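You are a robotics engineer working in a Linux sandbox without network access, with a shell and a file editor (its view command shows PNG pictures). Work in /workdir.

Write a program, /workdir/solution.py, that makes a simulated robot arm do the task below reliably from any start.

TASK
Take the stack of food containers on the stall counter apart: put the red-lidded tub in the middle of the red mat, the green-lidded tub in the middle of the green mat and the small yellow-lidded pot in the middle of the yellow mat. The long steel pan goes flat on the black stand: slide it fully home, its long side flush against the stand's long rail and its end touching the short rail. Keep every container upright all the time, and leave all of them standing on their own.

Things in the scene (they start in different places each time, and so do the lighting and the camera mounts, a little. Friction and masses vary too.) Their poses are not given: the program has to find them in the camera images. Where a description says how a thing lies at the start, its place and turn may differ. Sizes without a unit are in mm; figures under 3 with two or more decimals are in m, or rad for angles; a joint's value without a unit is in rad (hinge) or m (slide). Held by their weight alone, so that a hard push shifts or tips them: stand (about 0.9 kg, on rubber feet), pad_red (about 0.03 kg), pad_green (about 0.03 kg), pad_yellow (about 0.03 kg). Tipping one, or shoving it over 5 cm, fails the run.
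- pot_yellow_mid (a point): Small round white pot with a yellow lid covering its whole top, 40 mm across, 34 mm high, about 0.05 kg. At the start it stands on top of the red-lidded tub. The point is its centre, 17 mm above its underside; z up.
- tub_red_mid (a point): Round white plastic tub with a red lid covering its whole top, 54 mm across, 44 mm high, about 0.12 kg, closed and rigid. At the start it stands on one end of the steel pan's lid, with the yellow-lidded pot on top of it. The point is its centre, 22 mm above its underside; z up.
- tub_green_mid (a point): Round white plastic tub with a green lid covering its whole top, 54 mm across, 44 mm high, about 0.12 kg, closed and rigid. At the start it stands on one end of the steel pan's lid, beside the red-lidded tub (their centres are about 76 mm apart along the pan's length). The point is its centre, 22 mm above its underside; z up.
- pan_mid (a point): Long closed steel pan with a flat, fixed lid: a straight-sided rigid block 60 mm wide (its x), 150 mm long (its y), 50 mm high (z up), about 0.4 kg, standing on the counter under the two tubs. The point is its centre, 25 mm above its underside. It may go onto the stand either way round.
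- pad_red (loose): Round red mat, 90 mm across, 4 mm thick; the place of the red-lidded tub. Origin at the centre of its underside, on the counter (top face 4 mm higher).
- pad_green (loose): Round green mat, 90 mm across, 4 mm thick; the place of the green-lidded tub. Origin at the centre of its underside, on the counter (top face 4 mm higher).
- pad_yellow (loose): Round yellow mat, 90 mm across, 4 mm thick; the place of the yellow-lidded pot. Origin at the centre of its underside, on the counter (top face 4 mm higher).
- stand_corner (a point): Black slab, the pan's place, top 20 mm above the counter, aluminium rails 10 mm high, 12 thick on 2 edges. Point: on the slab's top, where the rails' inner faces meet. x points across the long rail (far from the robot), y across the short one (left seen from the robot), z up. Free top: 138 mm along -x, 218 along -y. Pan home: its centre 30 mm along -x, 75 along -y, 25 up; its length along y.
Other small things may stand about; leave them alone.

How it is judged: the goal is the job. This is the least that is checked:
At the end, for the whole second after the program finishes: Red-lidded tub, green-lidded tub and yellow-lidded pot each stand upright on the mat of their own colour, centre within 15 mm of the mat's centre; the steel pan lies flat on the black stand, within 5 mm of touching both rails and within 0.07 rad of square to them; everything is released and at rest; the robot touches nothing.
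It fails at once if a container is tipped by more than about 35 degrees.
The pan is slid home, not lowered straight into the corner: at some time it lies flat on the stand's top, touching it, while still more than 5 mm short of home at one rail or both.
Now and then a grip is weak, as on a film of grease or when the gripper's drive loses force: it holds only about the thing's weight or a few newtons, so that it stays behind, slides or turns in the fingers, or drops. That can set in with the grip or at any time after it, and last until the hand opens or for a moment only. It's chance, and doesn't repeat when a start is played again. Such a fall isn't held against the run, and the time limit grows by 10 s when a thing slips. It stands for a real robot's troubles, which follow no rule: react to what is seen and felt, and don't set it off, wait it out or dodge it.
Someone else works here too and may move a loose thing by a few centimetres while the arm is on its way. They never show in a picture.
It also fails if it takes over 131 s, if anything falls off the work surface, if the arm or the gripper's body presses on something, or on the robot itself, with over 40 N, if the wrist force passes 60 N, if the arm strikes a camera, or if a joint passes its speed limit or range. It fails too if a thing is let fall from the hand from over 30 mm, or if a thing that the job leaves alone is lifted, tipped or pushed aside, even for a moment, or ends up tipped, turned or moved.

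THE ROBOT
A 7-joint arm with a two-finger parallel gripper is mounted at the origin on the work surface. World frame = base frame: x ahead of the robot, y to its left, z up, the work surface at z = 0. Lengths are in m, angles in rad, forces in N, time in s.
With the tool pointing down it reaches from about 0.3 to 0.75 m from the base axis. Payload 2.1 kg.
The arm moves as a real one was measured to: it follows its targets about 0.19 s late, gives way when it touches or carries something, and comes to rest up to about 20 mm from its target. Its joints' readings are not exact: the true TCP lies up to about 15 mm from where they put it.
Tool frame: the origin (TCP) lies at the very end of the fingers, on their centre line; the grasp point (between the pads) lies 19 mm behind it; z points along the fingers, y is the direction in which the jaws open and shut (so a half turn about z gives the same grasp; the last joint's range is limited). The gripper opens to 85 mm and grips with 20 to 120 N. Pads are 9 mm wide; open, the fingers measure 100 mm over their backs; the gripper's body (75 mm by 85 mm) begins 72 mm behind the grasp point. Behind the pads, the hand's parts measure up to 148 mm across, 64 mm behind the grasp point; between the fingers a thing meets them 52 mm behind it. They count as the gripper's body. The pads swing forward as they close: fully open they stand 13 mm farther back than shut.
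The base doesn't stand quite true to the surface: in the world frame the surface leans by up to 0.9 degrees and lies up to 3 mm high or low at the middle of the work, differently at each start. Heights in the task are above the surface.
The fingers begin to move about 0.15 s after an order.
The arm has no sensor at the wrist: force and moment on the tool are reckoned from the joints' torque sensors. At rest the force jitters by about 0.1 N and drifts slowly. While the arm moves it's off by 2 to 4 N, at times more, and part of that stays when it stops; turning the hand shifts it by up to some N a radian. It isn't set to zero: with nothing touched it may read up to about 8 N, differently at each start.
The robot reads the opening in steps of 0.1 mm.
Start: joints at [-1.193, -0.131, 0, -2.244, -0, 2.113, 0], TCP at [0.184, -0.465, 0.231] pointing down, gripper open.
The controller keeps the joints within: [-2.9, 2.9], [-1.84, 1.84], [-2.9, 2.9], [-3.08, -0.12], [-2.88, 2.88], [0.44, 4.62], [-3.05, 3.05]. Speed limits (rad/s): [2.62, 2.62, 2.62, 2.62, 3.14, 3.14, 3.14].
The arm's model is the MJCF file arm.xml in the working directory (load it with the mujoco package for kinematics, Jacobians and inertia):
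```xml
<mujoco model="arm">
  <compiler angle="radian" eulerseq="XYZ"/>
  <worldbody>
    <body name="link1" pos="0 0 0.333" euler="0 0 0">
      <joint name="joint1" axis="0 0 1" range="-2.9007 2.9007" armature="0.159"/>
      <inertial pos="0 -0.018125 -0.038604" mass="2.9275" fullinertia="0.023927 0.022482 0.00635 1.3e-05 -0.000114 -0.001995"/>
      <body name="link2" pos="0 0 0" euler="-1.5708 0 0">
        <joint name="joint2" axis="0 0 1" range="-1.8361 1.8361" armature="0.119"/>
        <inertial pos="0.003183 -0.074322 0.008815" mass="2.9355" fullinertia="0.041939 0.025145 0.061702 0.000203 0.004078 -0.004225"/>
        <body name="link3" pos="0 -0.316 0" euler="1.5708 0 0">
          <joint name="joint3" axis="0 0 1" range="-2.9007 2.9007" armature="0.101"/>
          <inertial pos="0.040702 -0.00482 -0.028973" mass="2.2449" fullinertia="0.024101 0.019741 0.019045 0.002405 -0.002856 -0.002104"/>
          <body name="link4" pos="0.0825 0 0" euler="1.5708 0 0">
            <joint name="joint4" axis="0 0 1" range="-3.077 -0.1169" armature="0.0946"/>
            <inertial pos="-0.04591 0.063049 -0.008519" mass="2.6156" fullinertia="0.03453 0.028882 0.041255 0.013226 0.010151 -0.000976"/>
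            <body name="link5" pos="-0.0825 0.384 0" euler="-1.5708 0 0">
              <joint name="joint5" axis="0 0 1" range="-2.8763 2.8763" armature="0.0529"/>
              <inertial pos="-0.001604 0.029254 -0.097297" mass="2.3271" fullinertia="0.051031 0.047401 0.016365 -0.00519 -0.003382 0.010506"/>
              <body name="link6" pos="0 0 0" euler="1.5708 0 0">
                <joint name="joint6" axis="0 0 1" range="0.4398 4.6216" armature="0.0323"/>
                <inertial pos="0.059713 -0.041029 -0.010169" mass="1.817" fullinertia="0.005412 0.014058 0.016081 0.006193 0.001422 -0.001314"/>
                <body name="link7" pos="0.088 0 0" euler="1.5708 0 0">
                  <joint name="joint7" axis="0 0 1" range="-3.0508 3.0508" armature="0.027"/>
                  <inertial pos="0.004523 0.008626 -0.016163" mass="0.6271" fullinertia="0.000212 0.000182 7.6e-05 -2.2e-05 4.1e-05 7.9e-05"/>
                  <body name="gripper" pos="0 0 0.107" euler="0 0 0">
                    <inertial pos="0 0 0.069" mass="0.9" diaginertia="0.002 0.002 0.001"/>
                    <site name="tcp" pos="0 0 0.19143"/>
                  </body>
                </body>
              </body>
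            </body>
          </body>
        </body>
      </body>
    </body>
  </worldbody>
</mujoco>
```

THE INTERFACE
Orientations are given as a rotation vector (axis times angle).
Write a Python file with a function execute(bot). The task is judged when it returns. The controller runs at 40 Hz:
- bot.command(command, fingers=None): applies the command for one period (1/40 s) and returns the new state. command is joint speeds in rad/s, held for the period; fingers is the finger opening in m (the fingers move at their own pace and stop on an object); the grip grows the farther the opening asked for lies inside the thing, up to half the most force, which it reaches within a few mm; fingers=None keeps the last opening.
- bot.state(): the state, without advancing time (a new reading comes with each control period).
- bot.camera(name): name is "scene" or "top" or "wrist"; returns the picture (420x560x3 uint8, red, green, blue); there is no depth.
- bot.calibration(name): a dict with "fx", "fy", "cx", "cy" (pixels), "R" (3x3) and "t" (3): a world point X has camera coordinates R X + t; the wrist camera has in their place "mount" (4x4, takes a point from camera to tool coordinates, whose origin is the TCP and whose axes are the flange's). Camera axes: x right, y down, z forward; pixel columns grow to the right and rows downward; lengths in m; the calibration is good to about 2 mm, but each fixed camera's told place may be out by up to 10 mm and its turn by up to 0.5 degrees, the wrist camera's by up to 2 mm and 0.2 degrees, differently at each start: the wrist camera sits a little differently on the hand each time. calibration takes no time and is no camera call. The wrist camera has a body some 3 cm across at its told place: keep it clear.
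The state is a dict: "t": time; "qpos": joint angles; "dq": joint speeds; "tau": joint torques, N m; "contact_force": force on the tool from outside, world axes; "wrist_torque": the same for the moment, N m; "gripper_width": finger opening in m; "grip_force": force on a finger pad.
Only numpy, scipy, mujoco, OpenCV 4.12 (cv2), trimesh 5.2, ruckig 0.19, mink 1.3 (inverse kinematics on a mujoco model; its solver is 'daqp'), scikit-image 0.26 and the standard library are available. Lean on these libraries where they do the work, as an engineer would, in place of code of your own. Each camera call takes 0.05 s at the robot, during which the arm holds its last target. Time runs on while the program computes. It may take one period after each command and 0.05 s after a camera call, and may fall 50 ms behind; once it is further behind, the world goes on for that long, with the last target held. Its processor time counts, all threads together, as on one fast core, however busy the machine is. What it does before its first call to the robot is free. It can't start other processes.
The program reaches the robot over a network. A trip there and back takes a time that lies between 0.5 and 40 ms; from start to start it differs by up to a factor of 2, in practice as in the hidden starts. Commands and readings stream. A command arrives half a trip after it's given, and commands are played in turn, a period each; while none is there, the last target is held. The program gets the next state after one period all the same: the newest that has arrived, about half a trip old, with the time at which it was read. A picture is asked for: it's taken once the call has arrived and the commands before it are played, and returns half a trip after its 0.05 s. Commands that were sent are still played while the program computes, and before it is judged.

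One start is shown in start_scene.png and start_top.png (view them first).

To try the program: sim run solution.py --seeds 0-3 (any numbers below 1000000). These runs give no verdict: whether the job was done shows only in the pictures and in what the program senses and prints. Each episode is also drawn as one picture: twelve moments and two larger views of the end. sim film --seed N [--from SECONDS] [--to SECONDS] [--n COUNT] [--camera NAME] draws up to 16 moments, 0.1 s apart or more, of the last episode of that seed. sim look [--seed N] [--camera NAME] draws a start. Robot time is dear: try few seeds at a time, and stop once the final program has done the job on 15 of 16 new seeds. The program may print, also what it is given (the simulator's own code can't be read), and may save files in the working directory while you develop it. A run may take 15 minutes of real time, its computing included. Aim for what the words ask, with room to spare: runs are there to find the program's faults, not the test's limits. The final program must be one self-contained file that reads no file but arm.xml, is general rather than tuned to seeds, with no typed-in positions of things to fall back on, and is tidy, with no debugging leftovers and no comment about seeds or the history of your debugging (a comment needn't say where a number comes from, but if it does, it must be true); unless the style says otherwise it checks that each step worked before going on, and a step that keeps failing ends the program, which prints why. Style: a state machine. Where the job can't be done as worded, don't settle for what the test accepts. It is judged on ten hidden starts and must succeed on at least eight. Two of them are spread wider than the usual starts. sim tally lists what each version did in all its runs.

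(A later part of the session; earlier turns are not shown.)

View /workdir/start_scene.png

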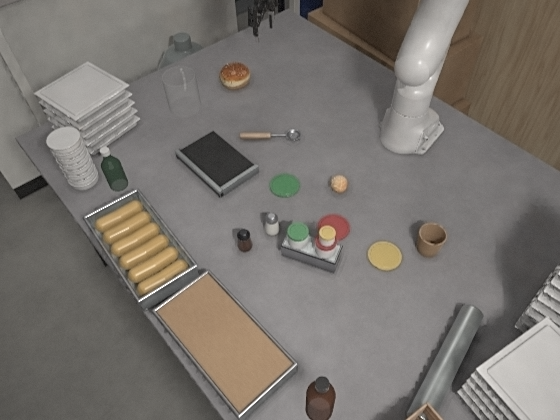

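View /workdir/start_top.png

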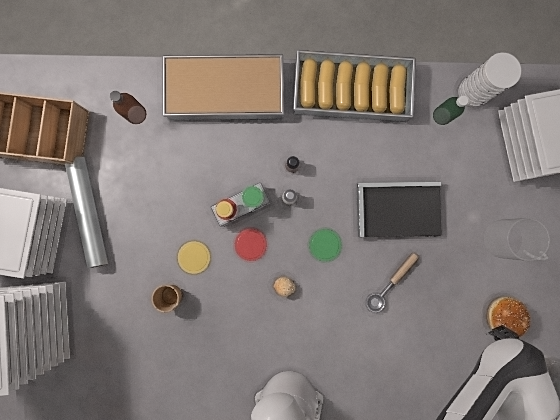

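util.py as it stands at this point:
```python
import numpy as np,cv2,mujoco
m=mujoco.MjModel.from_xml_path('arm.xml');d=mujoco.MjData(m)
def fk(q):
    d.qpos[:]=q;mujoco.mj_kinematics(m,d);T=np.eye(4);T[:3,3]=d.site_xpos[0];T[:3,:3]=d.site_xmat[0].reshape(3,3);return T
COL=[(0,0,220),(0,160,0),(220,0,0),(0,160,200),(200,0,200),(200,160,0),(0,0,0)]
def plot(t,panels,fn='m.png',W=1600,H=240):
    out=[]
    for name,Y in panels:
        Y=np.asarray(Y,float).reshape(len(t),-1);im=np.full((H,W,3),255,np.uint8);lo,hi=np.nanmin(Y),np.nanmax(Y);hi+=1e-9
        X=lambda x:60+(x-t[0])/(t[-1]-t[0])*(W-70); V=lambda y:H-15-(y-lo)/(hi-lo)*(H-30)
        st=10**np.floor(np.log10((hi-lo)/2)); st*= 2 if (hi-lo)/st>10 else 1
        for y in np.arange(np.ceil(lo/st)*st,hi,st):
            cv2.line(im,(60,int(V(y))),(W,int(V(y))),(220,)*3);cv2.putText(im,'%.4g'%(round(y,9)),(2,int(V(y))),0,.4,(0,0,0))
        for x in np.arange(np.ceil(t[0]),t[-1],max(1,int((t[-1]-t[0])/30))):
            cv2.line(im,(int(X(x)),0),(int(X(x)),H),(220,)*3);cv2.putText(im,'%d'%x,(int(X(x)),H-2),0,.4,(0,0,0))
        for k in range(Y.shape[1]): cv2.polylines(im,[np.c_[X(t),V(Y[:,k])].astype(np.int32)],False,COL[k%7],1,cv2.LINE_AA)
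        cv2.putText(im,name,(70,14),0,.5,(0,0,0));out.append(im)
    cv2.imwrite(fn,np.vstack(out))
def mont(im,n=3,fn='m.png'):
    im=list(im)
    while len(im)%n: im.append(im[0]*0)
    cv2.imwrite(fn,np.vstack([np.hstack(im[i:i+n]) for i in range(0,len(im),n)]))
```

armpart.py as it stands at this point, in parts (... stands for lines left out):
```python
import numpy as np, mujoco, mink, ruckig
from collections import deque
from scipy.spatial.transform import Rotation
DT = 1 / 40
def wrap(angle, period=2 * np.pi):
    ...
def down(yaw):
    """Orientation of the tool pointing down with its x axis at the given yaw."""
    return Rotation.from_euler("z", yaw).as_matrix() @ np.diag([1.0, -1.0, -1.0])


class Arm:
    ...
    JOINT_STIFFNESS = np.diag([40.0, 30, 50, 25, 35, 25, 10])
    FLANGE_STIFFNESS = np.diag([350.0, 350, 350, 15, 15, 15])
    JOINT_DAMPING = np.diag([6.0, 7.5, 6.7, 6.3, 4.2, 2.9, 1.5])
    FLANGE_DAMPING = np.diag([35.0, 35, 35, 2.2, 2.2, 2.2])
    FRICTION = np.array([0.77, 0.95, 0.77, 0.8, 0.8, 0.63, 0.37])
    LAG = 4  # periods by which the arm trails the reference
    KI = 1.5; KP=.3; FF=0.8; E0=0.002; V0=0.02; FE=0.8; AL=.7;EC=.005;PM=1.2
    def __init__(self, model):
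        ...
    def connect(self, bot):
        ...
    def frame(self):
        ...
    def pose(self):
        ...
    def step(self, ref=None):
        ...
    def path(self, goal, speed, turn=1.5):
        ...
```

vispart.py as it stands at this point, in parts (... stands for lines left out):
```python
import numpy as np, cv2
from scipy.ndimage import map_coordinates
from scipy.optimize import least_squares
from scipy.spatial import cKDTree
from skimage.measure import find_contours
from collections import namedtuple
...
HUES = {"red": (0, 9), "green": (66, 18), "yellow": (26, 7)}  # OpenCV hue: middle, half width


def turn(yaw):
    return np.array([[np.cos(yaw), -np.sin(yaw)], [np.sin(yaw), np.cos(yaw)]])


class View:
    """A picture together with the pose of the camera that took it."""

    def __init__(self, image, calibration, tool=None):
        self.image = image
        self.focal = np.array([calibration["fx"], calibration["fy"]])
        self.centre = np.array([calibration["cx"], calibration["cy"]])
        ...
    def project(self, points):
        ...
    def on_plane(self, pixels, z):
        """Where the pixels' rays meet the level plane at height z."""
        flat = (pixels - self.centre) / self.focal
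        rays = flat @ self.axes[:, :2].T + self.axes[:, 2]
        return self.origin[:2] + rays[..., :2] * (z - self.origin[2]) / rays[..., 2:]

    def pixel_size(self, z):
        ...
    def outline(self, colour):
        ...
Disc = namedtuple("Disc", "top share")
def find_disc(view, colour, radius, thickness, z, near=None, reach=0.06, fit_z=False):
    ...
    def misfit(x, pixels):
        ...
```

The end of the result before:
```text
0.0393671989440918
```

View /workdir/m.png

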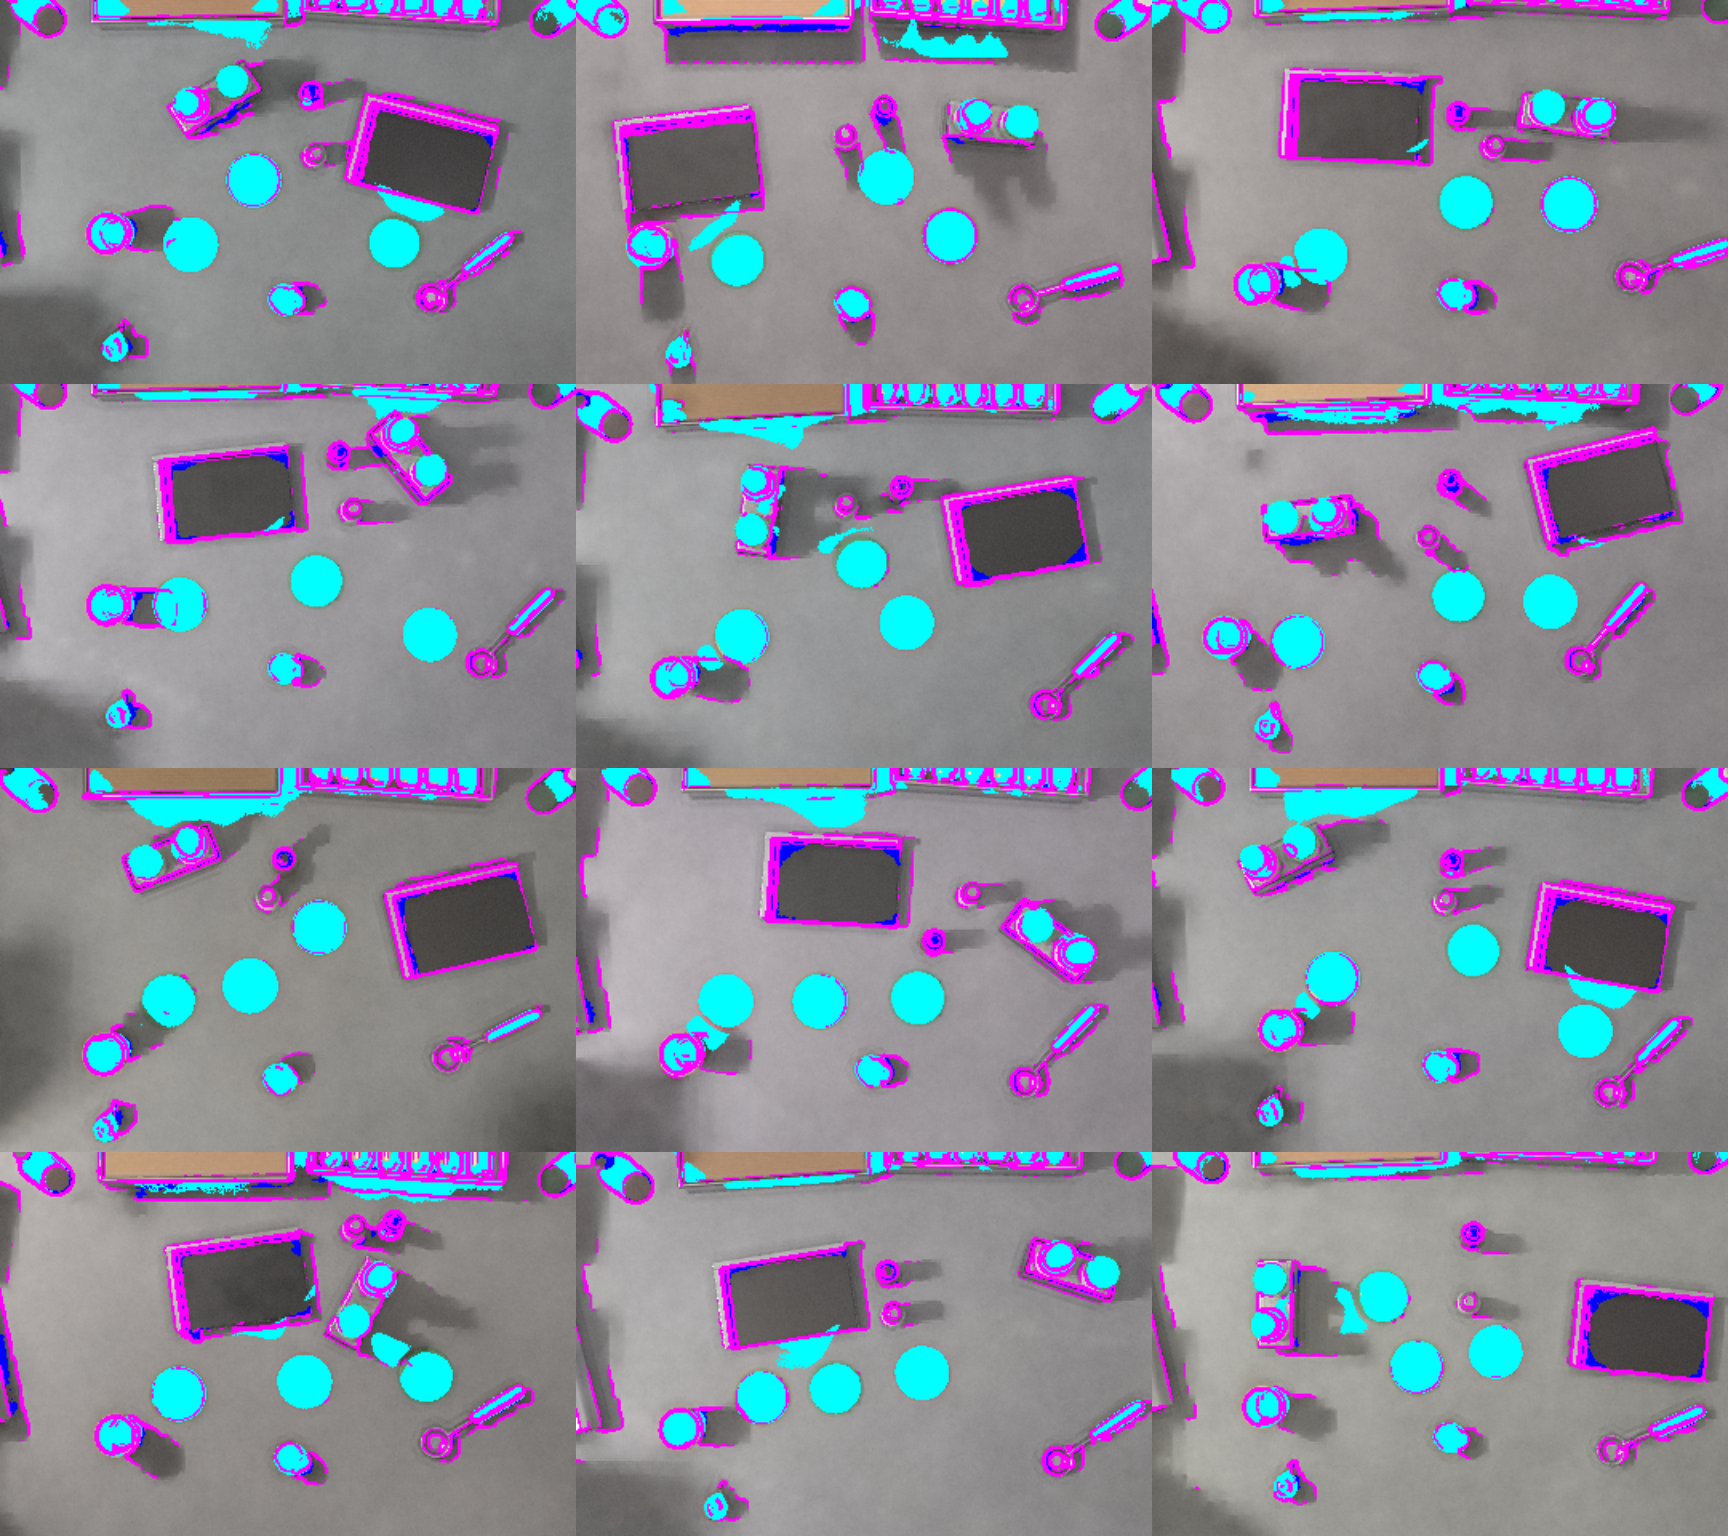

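```bash
cd /workdir; cat > solution.py <<'E'
"""Takes the stack of food containers apart and slides the steel pan home on its stand.

The top camera gives a rough map. Every grasp and every placing is then aimed with the
wrist camera, so that the errors of the joint readings cancel, and contacts are felt.
A pose is (x, y, z, yaw) in the frame of the arm's own kinematics.
"""
from collections import deque, namedtuple
from dataclasses import dataclass
from enum import Enum, auto

import cv2
import mink
import mujoco
import numpy as np
import ruckig
from numpy.lib.stride_tricks import sliding_window_view
from scipy.ndimage import map_coordinates
from scipy.optimize import least_squares
from scipy.spatial import cKDTree
from scipy.spatial.transform import Rotation
from skimage.measure import find_contours

cv2.setNumThreads(1)

DT = 1 / 40
TIME_LIMIT = 131.0
MAX_FAILURES = 5        # per container
FULLY_OPEN = 0.085
MAX_WRIST_TURN = 2.8    # use of the last joint's range
REACH = (0.28, 0.82)    # distances from the base at which things are looked for

MAT_RADIUS, MAT_HEIGHT = 0.045, 0.004
LID_THICKNESS = 0.005
PAN_LENGTH, PAN_WIDTH, PAN_HEIGHT = 0.150, 0.060, 0.050
SLAB_HEIGHT, RAIL_HEIGHT, RAIL_WIDTH = 0.020, 0.010, 0.012
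FREE_TOP = (0.138, 0.218)
PAN_HOME = np.array([-PAN_WIDTH / 2, -PAN_LENGTH / 2])  # in the stand's frame
PAN_LANDING = PAN_HOME - [0.045, 0.030]                 # where the slide begins
CLUTTER_HEIGHT = 0.085  # allowance for the small things that stand about
HUES = {"red": (0, 9), "green": (66, 18), "yellow": (26, 7)}  # OpenCV hue: middle, half width


class StepFailed(Exception):
    """A step did not have the effect it should have had."""


def wrap(angle, period=2 * np.pi):
    return (angle + period / 2) % period - period / 2


def turn(yaw):
    return np.array([[np.cos(yaw), -np.sin(yaw)], [np.sin(yaw), np.cos(yaw)]])


def down(yaw):
    """Orientation of the tool pointing down with its x axis at the given yaw."""
    return Rotation.from_euler("z", yaw).as_matrix() @ np.diag([1.0, -1.0, -1.0])


def distance(a, b):
    """Horizontal distance."""
    return np.linalg.norm(a[:2] - b[:2])


# ---------------------------------------------------------------------------- vision

class View:
    """A picture together with the pose of the camera that took it."""

    def __init__(self, image, calibration, tool=None):
        self.image = image
        self.focal = np.array([calibration["fx"], calibration["fy"]])
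        self.centre = np.array([calibration["cx"], calibration["cy"]])
        if tool is None:
            self.axes = np.array(calibration["R"]).T
            self.origin = -self.axes @ np.array(calibration["t"])
        else:
            pose = tool @ np.array(calibration["mount"])
            self.axes, self.origin = pose[:3, :3], pose[:3, 3]
        grey = cv2.cvtColor(image, cv2.COLOR_RGB2GRAY).astype(np.float32)
        self.shade = np.log(cv2.GaussianBlur(grey, (0, 0), 0.8) + 10)
        self.outlines = {}

    def project(self, points):
        local = (points - self.origin) @ self.axes
        return local[..., :2] / local[..., 2:] * self.focal + self.centre

    def on_plane(self, pixels, z):
        """Where the pixels' rays meet the level plane at height z."""
        rays = (pixels - self.centre) / self.focal @ self.axes[:, :2].T + self.axes[:, 2]
        return self.origin[:2] + rays[..., :2] * (z - self.origin[2]) / rays[..., 2:]

    def pixel_size(self, z):
        return (self.origin[2] - z) / self.focal[0]

    def shade_at(self, points):
        """Log brightness at world points; NaN outside the picture."""
        pixels = self.project(points)
        return map_coordinates(self.shade, [pixels[..., 1], pixels[..., 0]], order=1, cval=np.nan)

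    def outline(self, colour):
        """Pixels on the border of a colour's patches, and for each a pixel just inside."""
        if colour not in self.outlines:
            self.outlines[colour] = trace_colour(self.image, colour)
        return self.outlines[colour]


def trace_colour(image, colour):
    hsv = cv2.cvtColor(cv2.GaussianBlur(image, (0, 0), 0.7), cv2.COLOR_RGB2HSV)
    hue, half = HUES[colour]
    off = np.abs((hsv[..., 0].astype(np.int16) - hue + 90) % 180 - 90)
    mask = (off <= half) & (hsv[..., 1] > 65) & (hsv[..., 2] > 40)
    _, labels, stats, _ = cv2.connectedComponentsWithStats(mask.astype(np.uint8))
    border, inside = [np.zeros((0, 2))], [np.zeros((0, 2))]
    for label in np.flatnonzero(stats[1:, cv2.CC_STAT_AREA] > 40) + 1:
        x, y, w, h, _ = stats[label]
        left, top = max(x - 4, 0), max(y - 4, 0)
        box = np.s_[top:y + h + 4, left:x + w + 4]
        patch, rgb = labels[box] == label, image[box].astype(np.float32)
        tint = np.median(rgb[patch], axis=0)
        tint -= tint.mean()
        # The border lies where the tint has fallen to half its strength nearby.
        strength = cv2.GaussianBlur(rgb @ tint / (tint @ tint), (0, 0), 0.7)
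        strength *= cv2.dilate(patch.astype(np.uint8), np.ones((5, 5), np.uint8))
        nearby = np.clip(cv2.dilate(strength, np.ones((7, 7), np.uint8)), 0.5, 1.2)
        for line in find_contours(strength / nearby, 0.5):
            if len(line) > 20:
                line = line[:, ::-1] + [left, top]
                along = line[8:] - line[:-8]
                along /= np.linalg.norm(along, axis=1, keepdims=True) + 1e-9
                border.append(line[4:-4])
                inside.append(line[4:-4] + along @ [[0, 1], [-1, 0]])
    return np.vstack(border), np.vstack(inside)


# The pose of a thing's top face, and the share of its outline that was seen there.
Sighting = namedtuple("Sighting", "pose share")
UNSEEN = Sighting(None, 0.0)


def best(sightings):
    return max(sightings, key=lambda sighting: sighting.share, default=UNSEEN)


def find_disc(view, colour, radius, thickness, near, reach, fit_height=False):
    """Finds a level coloured disc within reach of a pose; its size gives its height."""
    border, inside = view.outline(colour)
    points = view.on_plane(border, near[2] - thickness / 2)
    inward = view.on_plane(inside, near[2] - thickness / 2) - points
    inward /= np.linalg.norm(inward, axis=1, keepdims=True) + 1e-12
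    votes = points + radius * inward
    valid = np.linalg.norm(votes - near[:2], axis=1) < reach
    if valid.sum() < 15:
        return UNSEEN
    centres = votes[valid][::3]
    counts = cKDTree(votes[valid]).query_ball_point(centres, radius / 5, return_length=True)
    chosen = np.linalg.norm(votes - centres[counts.argmax()], axis=1) < radius / 5

    def misfit(x, pixels):
        z = x[2] if fit_height else near[2]
        spans = [np.linalg.norm(view.on_plane(pixels, z - depth) - x[:2], axis=1)
                 for depth in (0, thickness)]
        return (np.minimum(*spans) - radius) / view.pixel_size(z)

    x = np.r_[votes[chosen].mean(axis=0), near[2]][:3 if fit_height else 2]
    for tolerance in (2.0, 1.2):
        if chosen.sum() < 15:
            return UNSEEN
        x = least_squares(misfit, x, args=(border[chosen],), loss="cauchy", f_scale=0.5,
                          x_scale=1e-3, xtol=1e-5, max_nfev=15).x
        radial = x[:2] - points
        facing = np.sum(radial * inward, axis=1) > 0.8 * np.linalg.norm(radial, axis=1)
        chosen = facing & (np.abs(misfit(x, border)) < tolerance)
    bearings = np.arctan2(radial[chosen, 1], radial[chosen, 0])
    sectors, _ = np.histogram(bearings, 24, (-np.pi, np.pi))
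    return Sighting(np.r_[np.r_[x, near[2]][:3], 0.0], np.mean(sectors > 0))


def measure_disc(view, colour, radius, thickness, near, reach):
    """As find_disc; takes the height from the picture if enough of the rim shows."""
    free = find_disc(view, colour, radius, thickness, near, reach, fit_height=True)
    if free.share >= 0.7 and abs(free.pose[2] - near[2]) < 0.025:
        return free
    return find_disc(view, colour, radius, thickness, near, reach)


class Shape:
    """Straight level edges, each (start, end, height, side); side is 1 if the picture is
    brighter to the edge's left, -1 if to its right and 0 if that isn't known."""

    def __init__(self, edges):
        points, normals, sides = [], [], []
        for start, end, height, side in edges:
            along = np.subtract(end, start)
            count = max(2, round(np.linalg.norm(along) / 0.006))
            for share in (np.arange(count) + 0.5) / count:
                points.append(np.r_[start + share * along, height])
                normals.append(turn(np.pi / 2) @ along / np.linalg.norm(along))
                sides.append(side)
        self.points, self.normals, self.sides = map(np.array, (points, normals, sides))

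    def placed(self, pose):
        rotation = turn(pose[3])
        points = np.c_[self.points[:, :2] @ rotation.T, self.points[:, 2]] + pose[:3]
        return points, self.normals @ rotation.T

    def contrast(self, slope):
        """Brightness slopes across the edges (first axis), positive if they are as expected."""
        sides = self.sides.reshape((-1,) + (1,) * (slope.ndim - 1)).astype(slope.dtype)
        return np.where(sides == 0, np.abs(slope), sides * slope)


def pan_shape():
    """The rim of the pan's lid, x along its length."""
    corners = np.array([[-1, -1], [1, -1], [1, 1], [-1, 1]]) * [PAN_LENGTH / 2, PAN_WIDTH / 2]
    return Shape([(corners[i - 1], corners[i], 0, 0) for i in range(4)])


def stand_shape():
    """The bright rails and the dark slab's free edges, about the corner on the slab's top."""
    x, y, w, h = -FREE_TOP[0], -FREE_TOP[1], RAIL_WIDTH, RAIL_HEIGHT
    return Shape([((0, 0), (0, y), h, 1), ((x, 0), (0, 0), h, 1),
                  ((w, y), (w, w), h, 0), ((w, w), (x, w), h, 0),
                  ((x, y), (x, 0), 0, 1), ((0, y), (x, y), 0, 1)])


PAN_SHAPE, STAND_SHAPE = pan_shape(), stand_shape()


def search_shape(view, shape, near, reach, yaw_reach):
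    """The pose, on a grid about a guess, at which the shape's edges show best."""
    cell = max(0.002, 1.3 * view.pixel_size(near[2]))
    extent = np.linalg.norm(shape.points[:, :2], axis=1).max()
    shift = int(reach / cell)
    margin = int(1.1 * extent / cell) + 4
    axis = np.arange(-shift - margin, shift + margin + 1) * cell
    grid = np.stack(np.meshgrid(axis, axis, [0.0], indexing="ij"), axis=-1)[:, :, 0] + near[:3]
    slopes = np.nan_to_num(np.gradient(cv2.GaussianBlur(view.shade_at(grid), (0, 0), 0.6)))
    slopes *= np.minimum(1 / 0.10, 1 / (np.linalg.norm(slopes, axis=0) + 1e-6))
    windows = sliding_window_view(slopes, (2 * shift + 1,) * 2, axis=(1, 2))
    top_score, top_pose = -np.inf, None
    for yaw in near[3] + np.linspace(-yaw_reach, yaw_reach, 2 * int(yaw_reach * extent / cell / 1.5) + 3):
        points, normals = shape.placed(np.r_[near[:3], yaw])
        flat = view.on_plane(view.project(points), near[2]) - near[:2]
        i, j = np.clip(np.round(flat / cell).astype(int) + margin, 0, 2 * margin).T
        nx, ny = normals.T.astype(np.float32)[:, :, None, None]
        scores = shape.contrast(nx * windows[0, i, j] + ny * windows[1, i, j]).mean(axis=0)
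        if scores.max() > top_score:
            peak = np.array(np.unravel_index(scores.argmax(), scores.shape))
            top_score, top_pose = scores.max(), np.r_[near[:2] + (peak - shift) * cell, near[2], yaw]
    return top_pose


def fit_shape(view, shape, pose, fit_height=False):
    """Draws a nearly right pose onto the edges in the picture."""
    free = [0, 1, 2, 3] if fit_height else [0, 1, 3]
    size = view.pixel_size(pose[2])
    for span in (5.0, 3.0, 2.0):  # pixels searched on each side of an edge
        points, normals = shape.placed(pose)
        across, along = np.c_[normals, 0 * normals[:, 0]], np.c_[normals @ turn(np.pi / 2), 0 * normals[:, 0]]
        steps = np.arange(-span, span + 0.1, 0.2) * size
        probes = points[:, None] + steps[:, None] * across[:, None]
        profile = np.mean([view.shade_at(probes + k * size * along[:, None]) for k in (-2, 0, 2)], axis=0)
        contrast = np.nan_to_num(shape.contrast(np.gradient(profile, 0.2, axis=1)))
        peak = contrast.argmax(axis=1)
        seen = (contrast.max(axis=1) > 0.02) & (peak > 0) & (peak < len(steps) - 1)
        if seen.sum() < 12:
            return UNSEEN
        pixels = view.project(probes[np.arange(len(peak)), peak])[seen]

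        def moved(x):
            change = np.zeros(4)
            change[free] = x
            return pose + change * [1, 1, 1, 10]

        def misfit(x):
            points, normals = shape.placed(moved(x))
            gaps = view.on_plane(pixels, points[seen, 2:]) - points[seen, :2]
            return np.r_[np.sum(gaps * normals[seen], axis=1) / size, x / 0.02]

        result = least_squares(misfit, np.zeros(len(free)), loss="cauchy", f_scale=0.7,
                               x_scale=1e-3, ftol=1e-4, max_nfev=15)
        pose = moved(result.x)
    return Sighting(pose, np.sum(np.abs(result.fun[:len(pixels)]) < 1.2) / len(points))


def find_shape(view, shape, near, reach, yaw_reach, fit_height=False):
    return fit_shape(view, shape, search_shape(view, shape, near, reach, yaw_reach), fit_height)


def find_clutter(view):
    """Points of the counter where something may stand: the strong edges in the top view."""
    rows, columns = np.nonzero(np.hypot(*np.gradient(view.shade)) > 0.10)
    return view.on_plane(np.c_[columns, rows], CLUTTER_HEIGHT / 2)


# ---------------------------------------------------------------------------- motion

class Arm:
    """Makes the soft, sticky arm follow a reference pose with the tool pointing down."""

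    # Approximate impedance and joint friction of the arm, from a fit to logged motion.
    JOINT_STIFFNESS = np.diag([40.0, 30, 50, 25, 35, 25, 10])
    JOINT_DAMPING = np.diag([6.0, 7.5, 6.7, 6.3, 4.2, 2.9, 1.5])
    FLANGE_STIFFNESS = np.diag([350.0, 350, 350, 15, 15, 15])
    FLANGE_DAMPING = np.diag([35.0, 35, 35, 2.2, 2.2, 2.2])
    FRICTION = np.array([0.77, 0.95, 0.77, 0.8, 0.8, 0.63, 0.37])
    LAG = 4  # periods by which the arm trails the reference
    MAX_JOINT_SPEED = 2.0

    def __init__(self, bot, model):
        self.bot, self.model = bot, model
        self.data = mujoco.MjData(model)
        self.ik = mink.Configuration(model)
        self.tcp_task = mink.FrameTask("tcp", "site", 1.0, 0.5)
        self.elbow_task = mink.PostureTask(model, [0, 0, 0.1, 0, 0, 0, 0])
        self.elbow_task.set_target(np.zeros(7))
        self.limits = [mink.ConfigurationLimit(model)]
        self.state = bot.state()
        self.target = np.array(self.state["qpos"])
        self.ik.update(self.target.copy())
        self.history = deque(maxlen=self.LAG + 1)
        self.forces = deque([self.state["contact_force"]], maxlen=4)
        self.integral, self.offset = np.zeros(7), np.zeros(7)
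        self.opening = FULLY_OPEN
        self.hold(self.pose())

    def frame(self):
        self.data.qpos[:] = self.state["qpos"]
        mujoco.mj_kinematics(self.model, self.data)
        frame = np.eye(4)
        frame[:3, :3], frame[:3, 3] = self.data.site_xmat[0].reshape(3, 3), self.data.site_xpos[0]
        return frame

    def pose(self):
        frame, q = self.frame(), self.state["qpos"]
        rough = q[0] + q[2] - q[6]  # keeps the yaw unwrapped, as the last joint is
        return np.r_[frame[:3, 3], rough + wrap(np.arctan2(frame[1, 0], frame[0, 0]) - rough)]

    def force(self):
        return np.mean(self.forces, axis=0)

    def solve(self, pose):
        self.ref = np.array(pose)
        self.tcp_task.set_target(mink.SE3.from_rotation_and_translation(
            mink.SO3.from_matrix(down(pose[3])), self.ref[:3]))
        for _ in range(2):
            change = mink.solve_ik(self.ik, [self.tcp_task, self.elbow_task], 1.0, "daqp", 1e-6,
                                   limits=self.limits)
            self.ik.integrate_inplace(change, 1.0)
        return self.ik.q

    def hold(self, pose):
        """Puts the reference at rest at a pose close to the arm's."""
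        self.history.extend([self.solve(pose)] * self.history.maxlen)

    def step(self, pose=None):
        """One period: offsets the joint targets by what inertia, damping and friction need."""
        self.history.append(self.solve(self.ref if pose is None else pose))
        before, q, after = list(self.history)[-3:]
        speed = (after - before) / (2 * DT)
        acceleration = np.clip((after - 2 * q + before) / DT ** 2, -4, 4)
        self.data.qpos[:] = q
        mujoco.mj_forward(self.model, self.data)
        jacobian, inertial = np.zeros((6, 7)), np.zeros(7)
        mujoco.mj_jacBody(self.model, self.data, jacobian[:3], jacobian[3:], self.model.body("gripper").id)
        mujoco.mj_mulM(self.model, self.data, inertial, acceleration)
        stiffness = self.JOINT_STIFFNESS + jacobian.T @ self.FLANGE_STIFFNESS @ jacobian
        damping = self.JOINT_DAMPING + jacobian.T @ self.FLANGE_DAMPING @ jacobian
        error = self.history[0] - self.state["qpos"]
        self.integral = np.clip(self.integral + 2 * DT * stiffness @ np.clip(error, -0.005, 0.005), -6, 6)
        rubbing = np.clip(0.9 * np.tanh(speed / 0.02) + 0.8 * np.tanh(error / 0.002), -1.2, 1.2)
        torque = inertial + damping @ speed + self.FRICTION * rubbing + self.integral
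        self.offset += 0.7 * (np.linalg.solve(stiffness, torque) + 0.3 * error - self.offset)
        command = np.clip((q + self.offset - self.target) / DT, -self.MAX_JOINT_SPEED, self.MAX_JOINT_SPEED)
        self.target += command * DT
        self.state = self.bot.command(command, self.opening)
        self.forces.append(self.state["contact_force"])

    def wait(self, seconds):
        for _ in range(round(seconds / DT)):
            self.step()

    def move(self, goal, speed, check=None, tolerance=0.003, max_force=15.0):
        """Moves in a straight line and comes to rest; check is called every period."""
        start, change, free = self.ref, goal - self.ref, self.force()
        span = max(np.linalg.norm(change[:3]) / speed, abs(change[3]) / 1.2, 1e-3)
        request, profile = ruckig.InputParameter(1), ruckig.Trajectory(1)
        request.target_position = [span]
        request.max_velocity, request.max_acceleration, request.max_jerk = [1.0], [3.0], [15.0]
        ruckig.Ruckig(1).calculate(request, profile)
        for t in np.arange(DT, profile.duration + 1.0, DT):
            self.step(start + change * profile.at_time(min(t, profile.duration))[0][0] / span)
            if np.linalg.norm(self.force() - free) > max_force:
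                self.hold(self.pose())
                raise StepFailed("the hand ran into something")
            if check:
                check()
            if t > profile.duration + self.LAG * DT and np.abs(self.state["dq"]).max() < 0.03 \
                    and np.linalg.norm(self.pose()[:3] - goal[:3]) < tolerance:
                return

    def move_to_height(self, z, speed=0.2, **options):
        self.move(np.r_[self.ref[:2], z, self.ref[3]], speed, **options)

    def set_fingers(self, opening):
        self.opening = min(opening, FULLY_OPEN)
        self.wait(0.3 + abs(self.opening - self.state["gripper_width"]) / 0.15)

    def look(self, camera="wrist"):
        image = self.bot.camera(camera)
        self.state = self.bot.state()
        return View(image, self.bot.calibration(camera), self.frame() if camera == "wrist" else None)


# ---------------------------------------------------------------------------- the job

@dataclass(eq=False)
class Container:
    name: str
    colour: str           # of its lid and its mat; empty for the pan
    width: float
    height: float
    grip_depth: float     # of the TCP below its top
    pose: np.ndarray = None   # of its top face
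    place: np.ndarray = None  # the top of its mat, or the stand's corner
    failures: int = 0

    @property
    def is_pan(self):
        return not self.colour

    @property
    def bottom(self):
        return self.pose[2] - self.height


class State(Enum):
    SURVEY = auto()
    NEXT = auto()
    APPROACH = auto()
    GRASP = auto()
    LIFT = auto()
    CARRY = auto()
    SET_DOWN = auto()
    SLIDE = auto()
    RELEASE = auto()
    VERIFY = auto()
    LET_GO = auto()
    SEARCH = auto()
    DONE = auto()
    GAVE_UP = auto()


class Job:
    """The state machine. Each state is the method of its name and returns the next state."""

    def __init__(self, arm):
        self.arm = arm
        self.home = arm.ref.copy()
        self.pot = Container("yellow pot", "yellow", 0.040, 0.034, 0.026)
        self.red = Container("red tub", "red", 0.054, 0.044, 0.032)
        self.green = Container("green tub", "green", 0.054, 0.044, 0.032)
        self.pan = Container("pan", "", PAN_WIDTH, PAN_HEIGHT, 0.030)
        self.tubs = [self.pot, self.red, self.green]
        # Every container is moved, then the tubs are looked at once more.
        self.agenda = deque([(item, State.APPROACH) for item in self.tubs + [self.pan]]
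                            + [(item, State.VERIFY) for item in self.tubs])
        self.item = self.pot
        self.level = 0.0       # height of the counter where it was last measured
        self.clutter = None
        self.in_hand = None    # the item's pose relative to the hand's

    def run(self):
        state = State.SURVEY
        while state not in (State.DONE, State.GAVE_UP):
            try:
                state = getattr(self, state.name.lower())()
            except StepFailed as reason:
                self.report(f"{state.name} failed: {reason}")
                state = self.after_failure(state)
        self.report("all containers are in their places" if state is State.DONE else "giving up")

    def after_failure(self, state):
        self.item.failures += 1
        if self.item.failures > MAX_FAILURES + 1:
            return State.GAVE_UP
        return State.SURVEY if state is State.SURVEY else State.LET_GO

    def report(self, text):
        print(f"{self.arm.state['t']:6.1f} s  {self.item.name}: {text}")

    # ---- states

    def survey(self):
        """Maps the containers, their places and the clutter from above."""
        view = self.arm.look("top")
        middle = np.array([np.mean(REACH), 0.0])
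        for item in self.tubs:
            mat = find_disc(view, item.colour, MAT_RADIUS, MAT_HEIGHT, np.r_[middle, MAT_HEIGHT], 0.45)
            item.place = self.require(mat, 0.5, f"the {item.colour} mat")
        tub_top = PAN_HEIGHT + self.red.height
        self.green.pose = self.require(self.find_lid(view, self.green, np.r_[middle, tub_top], 0.45),
                                       0.5, "the green lid")
        near = np.r_[self.green.pose[:2], tub_top + self.pot.height]
        self.pot.pose = self.require(self.find_lid(view, self.pot, near, 0.10), 0.5, "the yellow lid")
        self.red.pose = self.pot.pose - [0, 0, self.pot.height, 0]
        self.pan.pose = self.pan_under_tubs()
        stand = find_shape(view, STAND_SHAPE, np.r_[middle + [0.05, 0.1], SLAB_HEIGHT, 0], 0.42, 0.7)
        self.pan.place = self.require(stand, 0.45, "the stand")
        points = find_clutter(view)
        local = (points - self.pan.pose[:2]) @ turn(self.pan.pose[3])
        keep = np.any(np.abs(local) > [PAN_LENGTH / 2 + 0.012, PAN_WIDTH / 2 + 0.012], axis=1)
        for item in self.tubs:
            keep &= np.linalg.norm(points - item.place[:2], axis=1) > MAT_RADIUS + 0.015
        self.clutter = points[keep]
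        return State.NEXT

    def next(self):
        if not self.agenda:
            return State.DONE
        self.item, state = self.agenda.popleft()
        return state

    def approach(self):
        """Hovers over the item until a look from straight above confirms where it is."""
        item, arm = self.item, self.arm
        arm.opening = min(item.width + (0.02 if item.is_pan else 0.03), FULLY_OPEN)
        self.travel(np.r_[item.pose[:2], item.pose[2] + 0.05, self.grasp_yaw()])
        for _ in range(5):
            item.pose = self.require(self.find_item(arm.look(), item.pose, 0.06), 0.4, "it")
            yaw = self.grasp_yaw() if item.is_pan or distance(item.pose, arm.ref) > 0.02 else arm.ref[3]
            hover = np.r_[item.pose[:2], item.pose[2] + 0.025, yaw]
            if np.all(np.abs(hover - arm.ref) < [0.004, 0.004, 0.006, 0.04]):
                return State.GRASP
            arm.move(hover, 0.15)
        raise StepFailed("its measured pose does not settle")

    def grasp(self):
        item, arm = self.item, self.arm
        yaw = self.grasp_yaw() if item.is_pan else arm.ref[3]
        arm.move(np.r_[item.pose[:2], item.pose[2] - item.grip_depth, yaw], 0.08,
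                 tolerance=0.0015, max_force=7.0)
        seen = self.find_item(arm.look(), item.pose, 0.04, fit_height=False)
        if seen.share > 0.3 and distance(seen.pose, item.pose) > 0.006:
            item.pose = seen.pose
            raise StepFailed("it has been moved")
        self.close_fingers()
        if item.is_pan and abs(self.place_offset()[0][0]) < 0.07 and self.lies_on_stand():
            return State.SLIDE
        return State.LIFT

    def lift(self):
        """Lifts the item a little and checks that it has come along."""
        item, arm = self.item, self.arm
        self.in_hand = np.array([0.0, 0.0, item.grip_depth, 0.0])
        before = self.see_in_hand()
        arm.move_to_height(arm.ref[2] + 0.015, 0.08, check=self.check_grip, tolerance=0.005)
        slip = self.see_in_hand() - before
        self.report(f"in hand {np.round(before*1e3,1)} slip {np.round(slip*1e3,1)}")
        if np.linalg.norm(slip[:3]) > 0.004:
            raise StepFailed("it slips in the fingers")
        return State.CARRY

    def carry(self):
        """Takes the item over the clutter to above its place."""
        item, arm = self.item, self.arm
        others = [other.pose[2] for other in self.tubs if other is not item]
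        height = max([self.level + CLUTTER_HEIGHT] + others) + 0.015 + self.hang()
        arm.move_to_height(max(height, arm.ref[2]), check=self.check_grip, tolerance=0.01)
        yaw = self.place_yaw()
        arm.move(np.r_[self.over_place(yaw), arm.ref[2], yaw], 0.25, check=self.check_grip, tolerance=0.006)
        return State.SET_DOWN

    def set_down(self):
        """Aims at the place, lowers the item until it is felt to stand."""
        item, arm = self.item, self.arm
        for clearance in (0.045, 0.012):
            for _ in range(4):
                view = arm.look()
                self.see_in_hand(view)
                self.see_place(view)
                yaw = self.place_yaw() if item.is_pan or distance(self.over_place(arm.ref[3]), arm.ref) > 0.02 \
                    else arm.ref[3]
                goal = np.r_[self.over_place(yaw), item.place[2] + self.hang() + clearance, yaw]
                if distance(goal, arm.ref) < 0.012:
                    break
                arm.move(np.r_[goal[:2], arm.ref[2], yaw], 0.15, check=self.check_grip)
            arm.move(goal, 0.12, check=self.check_grip)
        expected = item.place[2] + self.hang()
        self.touch_down(expected - 0.012)
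        self.report(f"touch {1e3*(arm.ref[2]-expected):.1f}")
        self.note_item_in_hand()
        if not item.is_pan:
            return State.RELEASE
        # Letting go for a moment lets the pan settle flat before it is slid.
        arm.set_fingers(item.width + 0.012)
        self.see_place(arm.look())
        self.close_fingers()
        return State.SLIDE

    def slide(self):
        """Slides the pan over the slab to the long rail, then along it to the short one."""
        arm, stand = self.arm, self.pan.place
        self.in_hand = np.array([0.0, 0.0, self.pan.grip_depth, 0.0])
        self.see_in_hand()
        yaw = arm.ref[3] + wrap(stand[3] + np.pi / 2 - arm.ref[3] - self.in_hand[3], np.pi)
        home = stand[:2] + turn(stand[3]) @ PAN_HOME - turn(yaw) @ self.in_hand[:2]
        across, along = turn(stand[3]).T
        free = arm.force()
        self.push(np.r_[home - 0.007 * across - 0.012 * along, yaw], 0.035, free)
        for direction in (across, along, across):
            gap = (home - arm.ref[:2]) @ direction
            self.push(np.r_[arm.ref[:2] + (gap + 0.006) * direction, yaw], 0.012, free, direction)
            self.report(f"pushed {1e3*(arm.ref[:2]-home)@turn(stand[3])}")
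        self.note_item_in_hand()
        return State.RELEASE

    def release(self):
        self.open_and_rise()
        return State.VERIFY

    def verify(self):
        """Looks at the released item and its place; fetches it again if it is off."""
        item, arm = self.item, self.arm
        spot = item.pose[:2]
        yaw = arm.ref[3]
        if item.is_pan:  # from here the camera has both rails and the whole lid in view
            spot = spot + turn(item.place[3]) @ [0.0, 0.0]
            yaw = self.place_yaw()
        self.travel(np.r_[spot, item.pose[2] + 0.07, yaw])
        view = arm.look()
        self.see_place(view)
        near = np.r_[item.pose[:2], item.place[2] + item.height, item.pose[3]]
        item.pose = self.require(self.find_item(view, near, 0.04, fit_height=False), 0.3, "it")
        offset, skew = self.place_offset()
        self.report(f"off its place by {np.round(1000 * offset, 1)} mm and {skew:.3f} rad")
        if np.abs(offset).max() > 0.003 or abs(skew) > 0.025 if item.is_pan else np.linalg.norm(offset) > 0.007:
            item.failures += 1
            return State.APPROACH if item.failures <= MAX_FAILURES else State.GAVE_UP
        return State.NEXT

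    def let_go(self):
        """After a failed step: stands the item down if it is still held, and backs off."""
        item, arm = self.item, self.arm
        if arm.opening < item.width:
            arm.wait(0.1)
            if self.holding():
                self.touch_down(self.level + item.height - item.grip_depth - 0.01, speed=0.04)
            item.pose = np.r_[arm.ref[:2], item.pose[2], arm.ref[3]]
        self.open_and_rise()
        return State.SEARCH if item.failures <= MAX_FAILURES else State.GAVE_UP

    def search(self):
        """Finds the item again, whatever it now stands on."""
        item, arm = self.item, self.arm
        supports = [0.0, SLAB_HEIGHT] if item.is_pan else [0.0, SLAB_HEIGHT, PAN_HEIGHT]
        if item is self.pot:
            supports.append(PAN_HEIGHT + self.red.height)
        tops = self.level + item.height + np.array(supports)
        arm.opening = FULLY_OPEN
        self.travel(np.r_[item.pose[:2], self.level + 0.19, arm.ref[3]])
        view = arm.look()
        seen = best(self.find_item(view, np.r_[item.pose[:2], z, item.pose[3]], 0.15, np.pi / 2) for z in tops)
        if seen.share < 0.45:
            self.travel(self.home)
            view = arm.look("top")
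            seen = best(self.find_item(view, np.r_[item.pose[:2], z, item.pose[3]], 0.25, np.pi / 2, False)
                        for z in tops)
        item.pose = self.require(seen, 0.45, "it standing upright")
        return State.APPROACH

    # ---- seeing

    @staticmethod
    def require(sighting, share, what):
        if sighting.share < share:
            raise StepFailed(f"cannot see {what}")
        return sighting.pose

    @staticmethod
    def find_lid(view, item, near, reach):
        return find_disc(view, item.colour, item.width / 2, LID_THICKNESS, near, reach)

    def find_item(self, view, near, reach, yaw_reach=0.4, fit_height=True):
        item = self.item
        if item.is_pan:
            return find_shape(view, PAN_SHAPE, near, reach, yaw_reach, fit_height)
        if fit_height:
            return measure_disc(view, item.colour, item.width / 2, LID_THICKNESS, near, reach)
        return self.find_lid(view, item, near, reach)

    def see_place(self, view):
        item = self.item
        if item.is_pan:
            seen = find_shape(view, STAND_SHAPE, item.place, 0.06, 0.3, fit_height=True)
            item.place = self.require(seen, 0.2, "the stand")
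            self.level = item.place[2] - SLAB_HEIGHT
        else:
            seen = measure_disc(view, item.colour, MAT_RADIUS, MAT_HEIGHT, item.place, 0.07)
            item.place = self.require(seen, 0.25, "its mat")
            self.level = item.place[2] - MAT_HEIGHT
        self.report(f"place {np.round(item.place*1e3,1)} {seen.share:.2f}")

    def see_in_hand(self, view=None):
        """Measures how the item sits in the fingers."""
        view, hand, item = view or self.arm.look(), self.arm.pose(), self.item
        near = hand + np.r_[turn(hand[3]) @ self.in_hand[:2], self.in_hand[2:]]
        seen = self.require(self.find_item(view, near, 0.015, 0.1), 0.25, "it in the fingers")
        self.in_hand = np.r_[(seen - hand)[:2] @ turn(hand[3]), seen[2] - hand[2],
                             wrap(seen[3] - hand[3], np.pi) if item.is_pan else 0.0]
        return self.in_hand

    def note_item_in_hand(self):
        hand = self.arm.pose()
        self.item.pose = hand + np.r_[turn(hand[3]) @ self.in_hand[:2], self.in_hand[2:]]

    # ---- geometry

    def pan_under_tubs(self):
        along = self.red.pose[:2] - self.green.pose[:2]
        return np.r_[self.green.pose[:2] + along / 2, PAN_HEIGHT, np.arctan2(along[1], along[0])]

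    def hang(self):
        """How far the held item's underside is below the TCP."""
        return self.item.height - self.in_hand[2]

    def place_offset(self):
        """The item's offset from its final place, in that place's frame, and its skew."""
        item = self.item
        offset = (item.pose[:2] - item.place[:2]) @ turn(item.place[3])
        if item.is_pan:
            return offset - PAN_HOME, wrap(item.pose[3] - item.place[3] - np.pi / 2, np.pi)
        return offset, 0.0

    def lies_on_stand(self):
        offset, skew = self.place_offset()
        return np.all((offset < 0.004) & (offset > -0.07)) and abs(skew) < 0.3 \
            and abs(self.pan.bottom - self.pan.place[2]) < 0.007

    def over_place(self, yaw):
        """Where the TCP must be for the held item to be over the spot it is set down on."""
        item = self.item
        spot = item.place[:2] + (turn(item.place[3]) @ PAN_LANDING if item.is_pan else 0)
        return spot - turn(yaw) @ self.in_hand[:2]

    @staticmethod
    def reachable(yaws, spot):
        return yaws[np.abs(yaws - np.arctan2(spot[1], spot[0])) < MAX_WRIST_TURN]

    def grasp_yaw(self):
        item = self.item
        if not item.is_pan:
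            return self.roomiest_yaw(item.pose, on_pan=item.bottom - self.level > 0.035)
        yaws = self.reachable(item.pose[3] + np.pi * np.arange(-3, 4), item.pose)
        aim = self.arm.ref[3] if distance(self.arm.ref, item.pose) < 0.04 else self.place_yaw()
        return yaws[np.abs(yaws - aim).argmin()]

    def place_yaw(self):
        """For the pan, the turn that has the camera over the end that meets the short rail."""
        item = self.item
        return item.place[3] - np.pi / 2 if item.is_pan else self.roomiest_yaw(item.place)

    def roomiest_yaw(self, spot, on_pan=False):
        """The turn of the hand that keeps its wide sides clear of the things around a spot."""
        yaws = self.reachable(self.arm.ref[3] + np.radians(np.arange(-180, 181, 10)), spot)
        jaws = np.c_[-np.sin(yaws), np.cos(yaws)]
        sides = spot[:2] + jaws[:, None] * np.array([-0.07, -0.055, -0.04, 0.04, 0.055, 0.07])[:, None]

        def crowding(points, room):
            return np.maximum(room - cKDTree(points).query(sides)[0].min(axis=1), 0)

        others = [other.pose[:2] for other in self.tubs if distance(other.pose, spot) > 0.03
                  and other is not self.item]
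        cost = 0.004 * np.abs(yaws - self.arm.ref[3]) + 3 * crowding(others, 0.07)
        if not on_pan:
            cost += crowding(self.clutter, 0.04) + 2 * crowding(PAN_SHAPE.placed(self.pan.pose)[0][:, :2], 0.035)
        return yaws[cost.argmin()]

    # ---- moving and feeling

    def travel(self, goal):
        """Takes the empty hand to a pose, passing over everything on the way."""
        arm = self.arm
        safe = max([self.level + CLUTTER_HEIGHT] + [item.pose[2] for item in self.tubs]) + 0.035
        if distance(goal, arm.ref) > 0.03 or abs(goal[3] - arm.ref[3]) > 0.3:
            if arm.ref[2] < safe - 0.005:
                arm.move_to_height(safe, tolerance=0.01)
            arm.move(np.r_[goal[:2], max(goal[2], safe), goal[3]], 0.35, tolerance=0.006)
            if goal[2] > safe - 0.025:
                return
        arm.move(goal, 0.2, tolerance=0.006)

    def holding(self):
        return abs(self.arm.state["gripper_width"] - self.item.width) < 0.005

    def check_grip(self):
        if not self.holding():
            raise StepFailed("it has left the fingers")

    def close_fingers(self):
        self.arm.set_fingers(self.item.width - 0.012)
        if not self.holding():
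            raise StepFailed("the fingers did not close on it")
        if self.arm.state["grip_force"] < 15:
            raise StepFailed("the grip is weak")

    def open_and_rise(self):
        arm = self.arm
        arm.set_fingers(max(self.item.width + 0.018, arm.opening))
        arm.move_to_height(max(arm.ref[2], self.item.pose[2] + 0.02), 0.12, tolerance=0.01)
        arm.opening = FULLY_OPEN

    def touch_down(self, lowest, speed=0.02):
        """Lowers the hand until it meets resistance."""
        arm = self.arm
        free = arm.force()[2]
        while arm.force()[2] - free < 3.5:
            if arm.ref[2] < lowest:
                raise StepFailed("nothing is felt under it")
            arm.step(arm.ref - [0, 0, speed * DT, 0])
        arm.hold(np.r_[arm.ref[:2], arm.pose()[2], arm.ref[3]])

    def push(self, goal, speed, free, towards_rail=None):
        """Slides the pan to (x, y, yaw) while pressing it lightly on the slab; stops at a rail."""
        arm = self.arm
        start = arm.ref[[0, 1, 3]]
        steps = int(max(distance(goal, start) / speed, abs(goal[2] - start[2]) / 0.2) / DT) + 1
        for x, y, yaw in np.linspace(start, goal, steps + 1)[1:]:
            load = arm.force() - free
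            arm.step(np.array([x, y, arm.ref[2] + np.clip(0.002 * load[2], -0.005, 0.005) * DT, yaw]))
            self.check_grip()
            if towards_rail is not None and -load[:2] @ towards_rail > 6.0:
                ahead = (arm.ref - arm.pose())[:2] @ towards_rail
                arm.hold(arm.ref - np.r_[ahead * towards_rail, 0, 0])
                break
        arm.wait(0.2)


def execute(bot):
    model = mujoco.MjModel.from_xml_path("arm.xml")
    Job(Arm(bot, model)).run()
E
cat > wrap_tail.py <<'E'


# ======== development logging ========
import pickle as _pk, traceback as _tb, sys as _sys
_execute = execute
class _Rec:
    def __init__(s, bot): s.bot=bot; s.log=[]; s.pics=[]; s.fits=[]
    def state(s): return s.bot.state()
    def calibration(s,n): return s.bot.calibration(n)
    def command(s,v,f=None):
        st=s.bot.command(v,f); a=_sys._getframe(1).f_locals.get('self')
        s.log.append(dict(st,ref=a.ref.copy(),f=f,I=a.integral.copy())); return st
    def camera(s,n):
        im=s.bot.camera(n); s.pics.append((n,im,s.bot.state())); return im
def execute(bot):
    r=_Rec(bot); g=globals()
    def spy(name):
        f=g[name]
        def w(view,*a,**k):
            out=f(view,*a,**k)
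            aa=tuple(('pan' if x is PAN_SHAPE else 'stand') if isinstance(x,Shape) else (x.copy() if isinstance(x,np.ndarray) else x) for x in a)
            r.fits.append((len(r.pics)-1,name,aa,k,tuple(out))); return out
        g[name]=w
    spy('find_disc'); spy('find_shape')
    tag='%05d'%(int(bot.calibration('top')['fx']*1e5)%100000)
    try: _execute(r)
    except Exception: print(_tb.format_exc())
    finally:
        print('log',tag)
        _pk.dump((r.log,r.pics,r.fits,{n:bot.calibration(n) for n in('top','scene','wrist')}),open(f'd/{tag}.pkl','wb'))
E
cat > go.sh <<'E'
cat solution.py wrap_tail.py > dev.py; sim run dev.py --seeds $1
E
cat > show.py <<'E'
import pickle,sys
from util import *
import solution as S
def load(tag):
    log,pics,fits,cal=pickle.load(open(f'd/{tag}.pkl','rb'))
    views=[S.View(im,cal[n],fk(st['qpos']) if n=='wrist' else None) for n,im,st in pics]
    return log,pics,fits,cal,views
def draw(im,v,name,a,out,col,sc=1):
    pose,share=out
    if pose is None: return
    if name=='find_disc':
        th=np.linspace(0,6.283,40);P=np.c_[np.cos(th)*a[1],np.sin(th)*a[1],0*th]+pose[:3]
    else: P=(S.PAN_SHAPE if a[0]=='pan' else S.STAND_SHAPE).placed(pose)[0]
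    for p in v.project(P): cv2.circle(im,tuple((((p+.5)*sc-.5)*16).astype(int).tolist()),12,col,-1,cv2.LINE_AA,4)
if __name__=='__main__':
    tag=sys.argv[1];t0,t1=map(float,sys.argv[3:5]) if len(sys.argv)>3 else (0,999)
    log,pics,fits,cal,views=load(tag)
    if sys.argv[2]=='p':
        log=[l for l in log if t0<=l['t']<=t1];A=lambda k:np.array([l[k] for l in log]);t=A('t');T=np.array([fk(q) for q in A('qpos')]);p=T[:,:3,3]
        ref=A('ref');refd=np.vstack([ref[:1]]*4+[ref[:-4]])
        plot(t,[('p-p0',p-p[0]),('err',np.clip((p-refd[:,:3])*1e3,-12,12)),('tilt',T[:,:2,2]),('F',A('contact_force')),('w',np.c_[A('gripper_width'),A('f')]),('gf',A('grip_force'))],H=200)
    else:
        out=[];sc=float(sys.argv[5]) if len(sys.argv)>5 else 1
        for i,(v,p) in enumerate(zip(views,pics)):
            if not t0<=p[2]['t']<=t1: continue
            im=cv2.resize(v.image[...,::-1].copy(),None,fx=sc,fy=sc,interpolation=cv2.INTER_CUBIC);k=0
            cv2.putText(im,'%d t=%.1f'%(i,p[2]['t']),(4,14),0,.5,(0,255,255))
            for f in fits:
                if f[0]==i:
                    col=[(255,0,255),(255,255,0),(0,128,255),(255,0,0)][k%4];draw(im,v,f[1],f[2],f[4],col,sc);k+=1
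                    if f[4][0] is not None: cv2.putText(im,'%s %s %.2f'%(f[2][0],np.round(f[4][0]*1e3,1).tolist(),f[4][1]),(4,14+14*k),0,.42,col)
            out.append(im)
        mont(out,max(1,int(3.4/sc)) if sc<1.4 else 2)
E
sh go.sh 0
```

```text
seed 0: ran (45.0 s, 3.59 s of it while the program computed)
  peaks (forces smoothed over 0.04 s; joint_speed as a share of its limit): {'wrist_N': 7.01, 'joint_speed': 0.38}
  printed:
      10.2 s  yellow pot: in hand [-1.7  1.2 24.6  0. ] slip [ 0.4  0.3 -0.6  0. ]
      11.8 s  yellow pot: place [512.   66.9  11.2   0. ] 0.79
      13.1 s  yellow pot: place [511.9  68.5  10.6   0. ] 0.75
      14.4 s  yellow pot: touch 6.7
      16.9 s  yellow pot: place [512.9  67.4  11.3   0. ] 1.00
      16.9 s  yellow pot: VERIFY failed: cannot see it
      21.0 s  yellow pot: SEARCH failed: cannot see it standing upright
      26.6 s  yellow pot: SEARCH failed: cannot see it standing upright
      32.1 s  yellow pot: SEARCH failed: cannot see it standing upright
      37.6 s  yellow pot: SEARCH failed: cannot see it standing upright
      43.1 s  yellow pot: SEARCH failed: cannot see it standing upright
      43.6 s  yellow pot: giving up
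    log 96688
seed 0 drawn, picture: /workdir/pics/film_3_0.png
1 run
```

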